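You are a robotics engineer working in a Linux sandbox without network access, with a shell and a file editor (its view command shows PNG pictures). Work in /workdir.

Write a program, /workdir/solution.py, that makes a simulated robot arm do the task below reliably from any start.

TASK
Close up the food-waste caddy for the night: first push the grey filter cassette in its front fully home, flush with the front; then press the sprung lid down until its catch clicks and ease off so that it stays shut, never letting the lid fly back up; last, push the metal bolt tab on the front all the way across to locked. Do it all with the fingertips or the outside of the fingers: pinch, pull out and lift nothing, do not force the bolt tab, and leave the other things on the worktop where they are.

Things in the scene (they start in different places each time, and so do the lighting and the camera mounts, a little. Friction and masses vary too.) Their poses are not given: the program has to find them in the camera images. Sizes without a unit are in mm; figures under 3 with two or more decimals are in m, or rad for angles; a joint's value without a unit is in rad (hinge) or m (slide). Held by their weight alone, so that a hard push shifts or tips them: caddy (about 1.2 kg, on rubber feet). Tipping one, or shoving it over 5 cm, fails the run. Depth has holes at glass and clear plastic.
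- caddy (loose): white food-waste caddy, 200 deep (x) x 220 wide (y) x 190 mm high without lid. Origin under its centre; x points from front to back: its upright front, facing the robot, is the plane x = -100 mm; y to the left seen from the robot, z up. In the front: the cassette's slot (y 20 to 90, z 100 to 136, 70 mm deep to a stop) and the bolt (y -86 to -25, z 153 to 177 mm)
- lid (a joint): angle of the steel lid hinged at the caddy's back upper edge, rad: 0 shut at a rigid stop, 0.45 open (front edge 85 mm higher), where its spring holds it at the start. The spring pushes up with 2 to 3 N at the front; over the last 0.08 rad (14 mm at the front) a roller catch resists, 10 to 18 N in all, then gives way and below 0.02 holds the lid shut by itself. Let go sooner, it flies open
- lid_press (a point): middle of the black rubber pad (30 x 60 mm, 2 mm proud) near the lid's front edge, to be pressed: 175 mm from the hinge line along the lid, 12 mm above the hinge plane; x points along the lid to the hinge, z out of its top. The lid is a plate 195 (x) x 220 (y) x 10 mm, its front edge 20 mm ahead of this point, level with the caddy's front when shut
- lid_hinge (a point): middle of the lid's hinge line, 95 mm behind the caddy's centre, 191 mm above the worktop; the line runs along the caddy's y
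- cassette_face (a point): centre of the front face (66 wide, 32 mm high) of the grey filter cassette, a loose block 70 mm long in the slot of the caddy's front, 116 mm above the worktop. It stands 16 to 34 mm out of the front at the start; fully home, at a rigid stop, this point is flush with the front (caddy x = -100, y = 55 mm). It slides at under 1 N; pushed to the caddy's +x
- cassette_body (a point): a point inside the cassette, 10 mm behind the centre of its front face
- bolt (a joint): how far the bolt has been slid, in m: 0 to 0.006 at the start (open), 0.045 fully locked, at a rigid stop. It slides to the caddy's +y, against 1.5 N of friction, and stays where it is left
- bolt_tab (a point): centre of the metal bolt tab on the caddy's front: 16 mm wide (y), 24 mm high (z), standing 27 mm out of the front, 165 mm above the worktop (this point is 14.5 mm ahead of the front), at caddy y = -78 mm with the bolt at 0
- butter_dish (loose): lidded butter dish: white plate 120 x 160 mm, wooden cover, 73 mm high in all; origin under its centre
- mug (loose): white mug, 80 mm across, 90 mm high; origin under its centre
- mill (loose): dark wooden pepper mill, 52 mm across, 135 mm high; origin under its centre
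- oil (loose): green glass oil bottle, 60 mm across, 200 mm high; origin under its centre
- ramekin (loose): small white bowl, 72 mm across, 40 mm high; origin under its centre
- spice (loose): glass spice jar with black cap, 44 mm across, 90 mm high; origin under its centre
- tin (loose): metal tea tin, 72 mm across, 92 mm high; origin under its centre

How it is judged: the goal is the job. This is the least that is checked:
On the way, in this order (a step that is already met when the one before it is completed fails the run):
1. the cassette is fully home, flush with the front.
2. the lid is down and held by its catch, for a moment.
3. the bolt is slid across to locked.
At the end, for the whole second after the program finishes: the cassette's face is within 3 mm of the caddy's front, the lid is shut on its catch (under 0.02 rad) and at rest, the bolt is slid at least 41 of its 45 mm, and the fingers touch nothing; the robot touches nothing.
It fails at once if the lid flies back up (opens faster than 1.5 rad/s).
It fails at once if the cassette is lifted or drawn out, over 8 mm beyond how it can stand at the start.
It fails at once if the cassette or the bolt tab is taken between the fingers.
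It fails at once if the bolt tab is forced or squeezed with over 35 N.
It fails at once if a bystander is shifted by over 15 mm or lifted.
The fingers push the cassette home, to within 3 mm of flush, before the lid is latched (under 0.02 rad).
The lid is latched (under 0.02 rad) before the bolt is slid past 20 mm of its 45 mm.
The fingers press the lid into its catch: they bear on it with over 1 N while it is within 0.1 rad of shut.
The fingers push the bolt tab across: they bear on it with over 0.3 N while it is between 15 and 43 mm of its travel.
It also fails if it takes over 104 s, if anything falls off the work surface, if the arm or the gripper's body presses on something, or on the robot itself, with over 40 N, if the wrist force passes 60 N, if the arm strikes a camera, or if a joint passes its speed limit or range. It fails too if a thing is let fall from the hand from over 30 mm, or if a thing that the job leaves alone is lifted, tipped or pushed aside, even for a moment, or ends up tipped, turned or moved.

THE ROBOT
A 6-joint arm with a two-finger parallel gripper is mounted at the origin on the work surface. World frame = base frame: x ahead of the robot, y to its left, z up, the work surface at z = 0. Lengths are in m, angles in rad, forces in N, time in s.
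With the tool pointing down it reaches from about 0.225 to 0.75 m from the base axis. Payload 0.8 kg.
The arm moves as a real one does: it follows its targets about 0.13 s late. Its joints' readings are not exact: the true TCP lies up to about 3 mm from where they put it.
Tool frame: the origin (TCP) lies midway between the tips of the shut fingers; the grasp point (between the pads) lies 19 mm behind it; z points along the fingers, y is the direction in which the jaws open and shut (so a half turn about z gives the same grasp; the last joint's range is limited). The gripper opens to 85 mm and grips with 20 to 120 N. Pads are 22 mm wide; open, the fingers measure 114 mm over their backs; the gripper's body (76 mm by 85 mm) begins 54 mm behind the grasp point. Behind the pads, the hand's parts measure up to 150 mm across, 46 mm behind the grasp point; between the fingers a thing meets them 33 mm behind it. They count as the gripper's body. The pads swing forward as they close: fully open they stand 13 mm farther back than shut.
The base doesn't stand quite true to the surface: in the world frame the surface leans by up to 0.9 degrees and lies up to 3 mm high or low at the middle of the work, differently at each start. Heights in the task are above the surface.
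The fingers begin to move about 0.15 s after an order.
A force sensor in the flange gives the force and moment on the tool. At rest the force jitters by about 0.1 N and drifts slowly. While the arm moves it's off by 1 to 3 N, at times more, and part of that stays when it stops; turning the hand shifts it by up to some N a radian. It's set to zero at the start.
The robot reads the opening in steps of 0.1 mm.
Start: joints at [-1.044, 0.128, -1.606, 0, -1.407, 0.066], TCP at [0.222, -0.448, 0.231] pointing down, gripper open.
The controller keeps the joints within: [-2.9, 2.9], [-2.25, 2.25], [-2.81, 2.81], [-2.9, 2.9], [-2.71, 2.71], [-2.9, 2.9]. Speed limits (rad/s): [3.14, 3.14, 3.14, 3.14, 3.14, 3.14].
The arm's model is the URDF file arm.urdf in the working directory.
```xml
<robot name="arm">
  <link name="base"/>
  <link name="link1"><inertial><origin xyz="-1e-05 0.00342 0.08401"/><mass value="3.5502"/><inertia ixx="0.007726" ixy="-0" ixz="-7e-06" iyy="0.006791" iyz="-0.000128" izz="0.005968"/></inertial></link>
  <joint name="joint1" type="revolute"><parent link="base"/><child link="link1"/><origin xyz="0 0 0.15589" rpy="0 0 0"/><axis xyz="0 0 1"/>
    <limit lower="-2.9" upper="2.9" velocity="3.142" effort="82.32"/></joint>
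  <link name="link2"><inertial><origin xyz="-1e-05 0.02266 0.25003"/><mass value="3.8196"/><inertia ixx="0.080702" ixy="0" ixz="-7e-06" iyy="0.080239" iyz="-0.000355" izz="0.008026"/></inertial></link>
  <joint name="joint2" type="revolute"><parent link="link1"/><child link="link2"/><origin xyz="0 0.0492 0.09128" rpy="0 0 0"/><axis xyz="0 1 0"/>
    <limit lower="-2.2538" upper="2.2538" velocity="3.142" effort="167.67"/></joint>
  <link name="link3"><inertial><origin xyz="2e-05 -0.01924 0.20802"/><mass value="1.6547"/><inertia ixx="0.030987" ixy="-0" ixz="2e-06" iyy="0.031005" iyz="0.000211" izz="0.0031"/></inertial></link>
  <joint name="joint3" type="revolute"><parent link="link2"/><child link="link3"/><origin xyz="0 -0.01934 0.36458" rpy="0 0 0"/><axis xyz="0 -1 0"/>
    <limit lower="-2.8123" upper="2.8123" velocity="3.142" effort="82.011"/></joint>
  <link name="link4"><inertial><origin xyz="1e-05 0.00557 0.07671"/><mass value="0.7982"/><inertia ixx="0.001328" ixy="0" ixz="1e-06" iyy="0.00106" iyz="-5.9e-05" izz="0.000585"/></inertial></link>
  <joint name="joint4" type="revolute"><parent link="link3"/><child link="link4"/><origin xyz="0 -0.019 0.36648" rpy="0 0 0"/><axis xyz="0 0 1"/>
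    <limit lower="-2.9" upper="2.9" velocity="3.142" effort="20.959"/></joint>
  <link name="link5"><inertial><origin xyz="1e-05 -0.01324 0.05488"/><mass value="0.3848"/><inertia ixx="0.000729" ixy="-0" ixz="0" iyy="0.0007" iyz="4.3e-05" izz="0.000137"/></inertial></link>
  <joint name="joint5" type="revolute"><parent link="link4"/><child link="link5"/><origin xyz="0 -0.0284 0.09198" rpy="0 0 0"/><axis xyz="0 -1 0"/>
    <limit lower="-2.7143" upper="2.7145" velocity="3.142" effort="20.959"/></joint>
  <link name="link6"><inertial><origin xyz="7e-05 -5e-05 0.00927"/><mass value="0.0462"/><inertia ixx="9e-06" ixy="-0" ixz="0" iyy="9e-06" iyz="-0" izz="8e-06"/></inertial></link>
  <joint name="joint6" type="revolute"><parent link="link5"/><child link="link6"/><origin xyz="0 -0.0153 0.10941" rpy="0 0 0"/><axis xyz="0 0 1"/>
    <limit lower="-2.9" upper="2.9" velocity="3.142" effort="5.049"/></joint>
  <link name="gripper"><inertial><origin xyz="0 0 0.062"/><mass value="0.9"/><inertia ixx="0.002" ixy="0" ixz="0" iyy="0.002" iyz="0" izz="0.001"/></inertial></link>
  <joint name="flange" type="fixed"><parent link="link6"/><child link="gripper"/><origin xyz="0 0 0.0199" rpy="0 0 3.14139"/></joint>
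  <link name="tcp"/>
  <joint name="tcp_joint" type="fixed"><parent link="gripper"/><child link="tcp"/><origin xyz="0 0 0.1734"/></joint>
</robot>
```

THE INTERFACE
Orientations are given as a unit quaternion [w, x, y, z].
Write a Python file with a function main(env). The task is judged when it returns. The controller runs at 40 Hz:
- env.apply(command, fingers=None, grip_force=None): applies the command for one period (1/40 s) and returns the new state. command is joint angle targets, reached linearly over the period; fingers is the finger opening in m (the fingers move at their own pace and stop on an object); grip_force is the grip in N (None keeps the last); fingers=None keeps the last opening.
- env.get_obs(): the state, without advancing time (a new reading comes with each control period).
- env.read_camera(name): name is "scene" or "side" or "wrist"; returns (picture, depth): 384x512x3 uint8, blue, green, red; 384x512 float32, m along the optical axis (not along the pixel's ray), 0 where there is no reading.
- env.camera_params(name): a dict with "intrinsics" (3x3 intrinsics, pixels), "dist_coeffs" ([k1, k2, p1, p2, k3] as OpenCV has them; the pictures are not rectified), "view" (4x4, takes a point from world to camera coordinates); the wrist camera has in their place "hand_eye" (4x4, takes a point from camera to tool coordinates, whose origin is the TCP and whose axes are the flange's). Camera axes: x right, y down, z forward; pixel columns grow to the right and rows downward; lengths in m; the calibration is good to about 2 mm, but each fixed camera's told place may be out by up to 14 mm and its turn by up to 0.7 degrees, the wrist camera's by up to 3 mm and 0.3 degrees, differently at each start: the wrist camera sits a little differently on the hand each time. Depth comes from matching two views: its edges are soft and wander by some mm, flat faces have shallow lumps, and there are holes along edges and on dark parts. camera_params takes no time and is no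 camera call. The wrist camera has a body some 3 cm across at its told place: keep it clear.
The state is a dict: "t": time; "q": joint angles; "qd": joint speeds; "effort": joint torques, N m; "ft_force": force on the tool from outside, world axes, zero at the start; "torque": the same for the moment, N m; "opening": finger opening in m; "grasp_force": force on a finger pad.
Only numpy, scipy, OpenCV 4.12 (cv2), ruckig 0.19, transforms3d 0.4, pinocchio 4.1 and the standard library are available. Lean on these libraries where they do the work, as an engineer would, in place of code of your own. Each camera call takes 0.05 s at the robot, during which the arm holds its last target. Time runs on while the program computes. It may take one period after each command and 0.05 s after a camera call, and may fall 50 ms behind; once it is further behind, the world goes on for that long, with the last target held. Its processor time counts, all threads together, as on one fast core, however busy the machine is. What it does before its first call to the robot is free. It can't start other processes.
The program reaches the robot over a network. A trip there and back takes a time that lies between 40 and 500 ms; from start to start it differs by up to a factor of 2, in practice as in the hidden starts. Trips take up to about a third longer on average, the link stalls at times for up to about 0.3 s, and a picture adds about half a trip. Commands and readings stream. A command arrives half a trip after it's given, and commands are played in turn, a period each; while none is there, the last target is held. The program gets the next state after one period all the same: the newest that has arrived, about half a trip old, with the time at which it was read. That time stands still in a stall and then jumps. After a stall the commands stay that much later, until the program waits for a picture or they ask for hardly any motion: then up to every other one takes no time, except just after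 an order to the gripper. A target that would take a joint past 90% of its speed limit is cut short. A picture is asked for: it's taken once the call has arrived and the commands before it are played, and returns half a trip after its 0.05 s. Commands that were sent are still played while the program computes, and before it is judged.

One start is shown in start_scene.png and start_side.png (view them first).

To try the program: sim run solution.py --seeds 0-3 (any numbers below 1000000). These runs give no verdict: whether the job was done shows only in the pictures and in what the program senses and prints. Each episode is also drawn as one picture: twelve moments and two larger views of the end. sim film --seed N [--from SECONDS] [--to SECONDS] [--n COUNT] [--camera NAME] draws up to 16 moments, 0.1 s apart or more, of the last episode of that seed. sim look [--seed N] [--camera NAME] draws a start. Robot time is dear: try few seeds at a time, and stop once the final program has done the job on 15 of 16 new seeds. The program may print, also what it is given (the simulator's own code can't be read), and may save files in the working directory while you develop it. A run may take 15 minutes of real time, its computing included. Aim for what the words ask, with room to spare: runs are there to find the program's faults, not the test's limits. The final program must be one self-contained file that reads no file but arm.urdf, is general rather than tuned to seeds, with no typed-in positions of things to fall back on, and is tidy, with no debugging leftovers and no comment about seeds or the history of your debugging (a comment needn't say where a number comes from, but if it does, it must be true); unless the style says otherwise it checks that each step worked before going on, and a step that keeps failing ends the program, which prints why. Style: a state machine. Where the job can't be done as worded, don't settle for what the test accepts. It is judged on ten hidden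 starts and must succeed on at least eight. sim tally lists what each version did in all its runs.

View /workdir/start_scene.png

View /workdir/start_side.png

```bash
cd /workdir; ls -la; cat arm.urdf | head -50; sim --help; nproc; python -V
```

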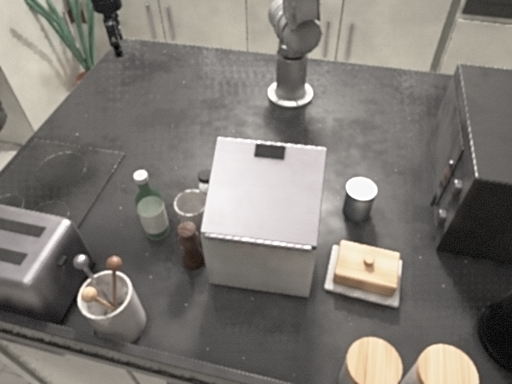

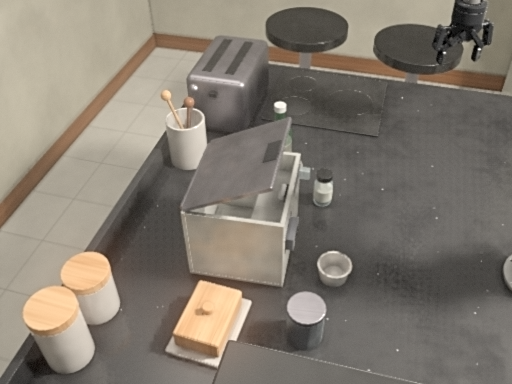

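```text
total 524
drwxr-xr-x  3 agent agent   4096 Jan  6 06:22 .
drwxr-xr-x 23 root  root    4096 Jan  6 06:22 ..
-rw-r--r--  1 agent agent   3029 Jan  1  1970 arm.urdf
drwxr-xr-x  2 agent agent   4096 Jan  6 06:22 pics
-rw-r--r--  1 agent agent 266228 Jan  1  1970 start_scene.png
-rw-r--r--  1 agent agent 250935 Jan  1  1970 start_side.png
<robot name="arm">
  <link name="base"/>
  <link name="link1"><inertial><origin xyz="-1e-05 0.00342 0.08401"/><mass value="3.5502"/><inertia ixx="0.007726" ixy="-0" ixz="-7e-06" iyy="0.006791" iyz="-0.000128" izz="0.005968"/></inertial></link>
  <joint name="joint1" type="revolute"><parent link="base"/><child link="link1"/><origin xyz="0 0 0.15589" rpy="0 0 0"/><axis xyz="0 0 1"/>
    <limit lower="-2.9" upper="2.9" velocity="3.142" effort="82.32"/></joint>
  <link name="link2"><inertial><origin xyz="-1e-05 0.02266 0.25003"/><mass value="3.8196"/><inertia ixx="0.080702" ixy="0" ixz="-7e-06" iyy="0.080239" iyz="-0.000355" izz="0.008026"/></inertial></link>
  <joint name="joint2" type="revolute"><parent link="link1"/><child link="link2"/><origin xyz="0 0.0492 0.09128" rpy="0 0 0"/><axis xyz="0 1 0"/>
    <limit lower="-2.2538" upper="2.2538" velocity="3.142" effort="167.67"/></joint>
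  <link name="link3"><inertial><origin xyz="2e-05 -0.01924 0.20802"/><mass value="1.6547"/><inertia ixx="0.030987" ixy="-0" ixz="2e-06" iyy="0.031005" iyz="0.000211" izz="0.0031"/></inertial></link>
  <joint name="joint3" type="revolute"><parent link="link2"/><child link="link3"/><origin xyz="0 -0.01934 0.36458" rpy="0 0 0"/><axis xyz="0 -1 0"/>
    <limit lower="-2.8123" upper="2.8123" velocity="3.142" effort="82.011"/></joint>
  <link name="link4"><inertial><origin xyz="1e-05 0.00557 0.07671"/><mass value="0.7982"/><inertia ixx="0.001328" ixy="0" ixz="1e-06" iyy="0.00106" iyz="-5.9e-05" izz="0.000585"/></inertial></link>
  <joint name="joint4" type="revolute"><parent link="link3"/><child link="link4"/><origin xyz="0 -0.019 0.36648" rpy="0 0 0"/><axis xyz="0 0 1"/>
    <limit lower="-2.9" upper="2.9" velocity="3.142" effort="20.959"/></joint>
  <link name="link5"><inertial><origin xyz="1e-05 -0.01324 0.05488"/><mass value="0.3848"/><inertia ixx="0.000729" ixy="-0" ixz="0" iyy="0.0007" iyz="4.3e-05" izz="0.000137"/></inertial></link>
  <joint name="joint5" type="revolute"><parent link="link4"/><child link="link5"/><origin xyz="0 -0.0284 0.09198" rpy="0 0 0"/><axis xyz="0 -1 0"/>
    <limit lower="-2.7143" upper="2.7145" velocity="3.142" effort="20.959"/></joint>
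  <link name="link6"><inertial><origin xyz="7e-05 -5e-05 0.00927"/><mass value="0.0462"/><inertia ixx="9e-06" ixy="-0" ixz="0" iyy="9e-06" iyz="-0" izz="8e-06"/></inertial></link>
  <joint name="joint6" type="revolute"><parent link="link5"/><child link="link6"/><origin xyz="0 -0.0153 0.10941" rpy="0 0 0"/><axis xyz="0 0 1"/>
    <limit lower="-2.9" upper="2.9" velocity="3.142" effort="5.049"/></joint>
  <link name="gripper"><inertial><origin xyz="0 0 0.062"/><mass value="0.9"/><inertia ixx="0.002" ixy="0" ixz="0" iyy="0.002" iyz="0" izz="0.001"/></inertial></link>
  <joint name="flange" type="fixed"><parent link="link6"/><child link="gripper"/><origin xyz="0 0 0.0199" rpy="0 0 3.14139"/></joint>
  <link name="tcp"/>
  <joint name="tcp_joint" type="fixed"><parent link="gripper"/><child link="tcp"/><origin xyz="0 0 0.1734"/></joint>
</robot>usage: sim [-h] {run,look,film,tally} ...

positional arguments:
  {run,look,film,tally}

options:
  -h, --help            show this help message and exit
4
Python 3.13.15
```

```bash
cd /workdir; sim run -h; sim look -h; sim film -h; for s in 1 2 3 4 5 6; do sim look --seed $s; done; ls pics
```

```text
usage: sim run [-h] [--seeds SEEDS] [--film] program

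positional arguments:
  program

options:
  -h, --help     show this help message and exit
  --seeds SEEDS
  --film
usage: sim look [-h] [--seed SEED] [--camera CAMERA]

options:
  -h, --help       show this help message and exit
  --seed SEED
  --camera CAMERA
usage: sim film [-h] [--seed SEED] [--from START] [--to STOP] [--n N]
                [--camera CAMERA]

options:
  -h, --help       show this help message and exit
  --seed SEED
  --from START
  --to STOP
  --n N
  --camera CAMERA
picture: /workdir/pics/look_1.png
picture: /workdir/pics/look_2.png
picture: /workdir/pics/look_3.png
picture: /workdir/pics/look_4.png
picture: /workdir/pics/look_5.png
picture: /workdir/pics/look_6.png
look_1.png
look_2.png
look_3.png
look_4.png
look_5.png
look_6.png
```

```bash
cd /workdir; for s in 1 2 3 4 5 6; do cp pics/look_$s.png /tmp/a$s.png; sim look --seed $s --camera side; done; ls pics; python -c "
import cv2,glob
print([ (f,cv2.imread(f).shape) for f in glob.glob('pics/*')])"
```

View /tmp/a1.png

```text
picture: /workdir/pics/look_7.png
picture: /workdir/pics/look_8.png
picture: /workdir/pics/look_9.png
picture: /workdir/pics/look_10.png
picture: /workdir/pics/look_11.png
picture: /workdir/pics/look_12.png
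look_1.png
look_10.png
look_11.png
look_12.png
look_2.png
look_3.png
look_4.png
look_5.png
look_6.png
look_7.png
look_8.png
look_9.png
[('pics/look_12.png', (384, 512, 3)), ('pics/look_5.png', (384, 512, 3)), ('pics/look_10.png', (384, 512, 3)), ('pics/look_8.png', (384, 512, 3)), ('pics/look_9.png', (384, 512, 3)), ('pics/look_4.png', (384, 512, 3)), ('pics/look_3.png', (384, 512, 3)), ('pics/look_6.png', (384, 512, 3)), ('pics/look_7.png', (384, 512, 3)), ('pics/look_11.png', (384, 512, 3)), ('pics/look_1.png', (384, 512, 3)), ('pics/look_2.png', (384, 512, 3))]
```

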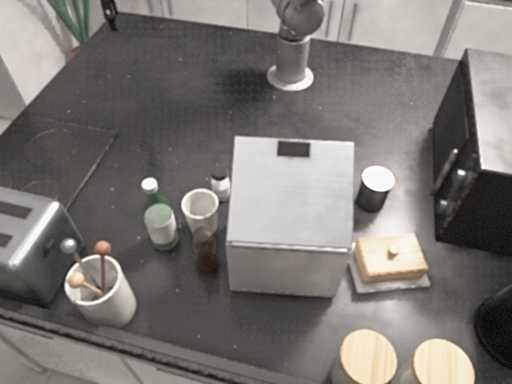

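```bash
cd /workdir; python -c "
import cv2,numpy as np
I=[cv2.imread(f'pics/look_{i}.png') for i in range(1,13)]
cv2.imwrite('/tmp/m.png',np.vstack([np.hstack(I[i:i+3]) for i in range(0,12,3)]))"
```

View /tmp/m.png

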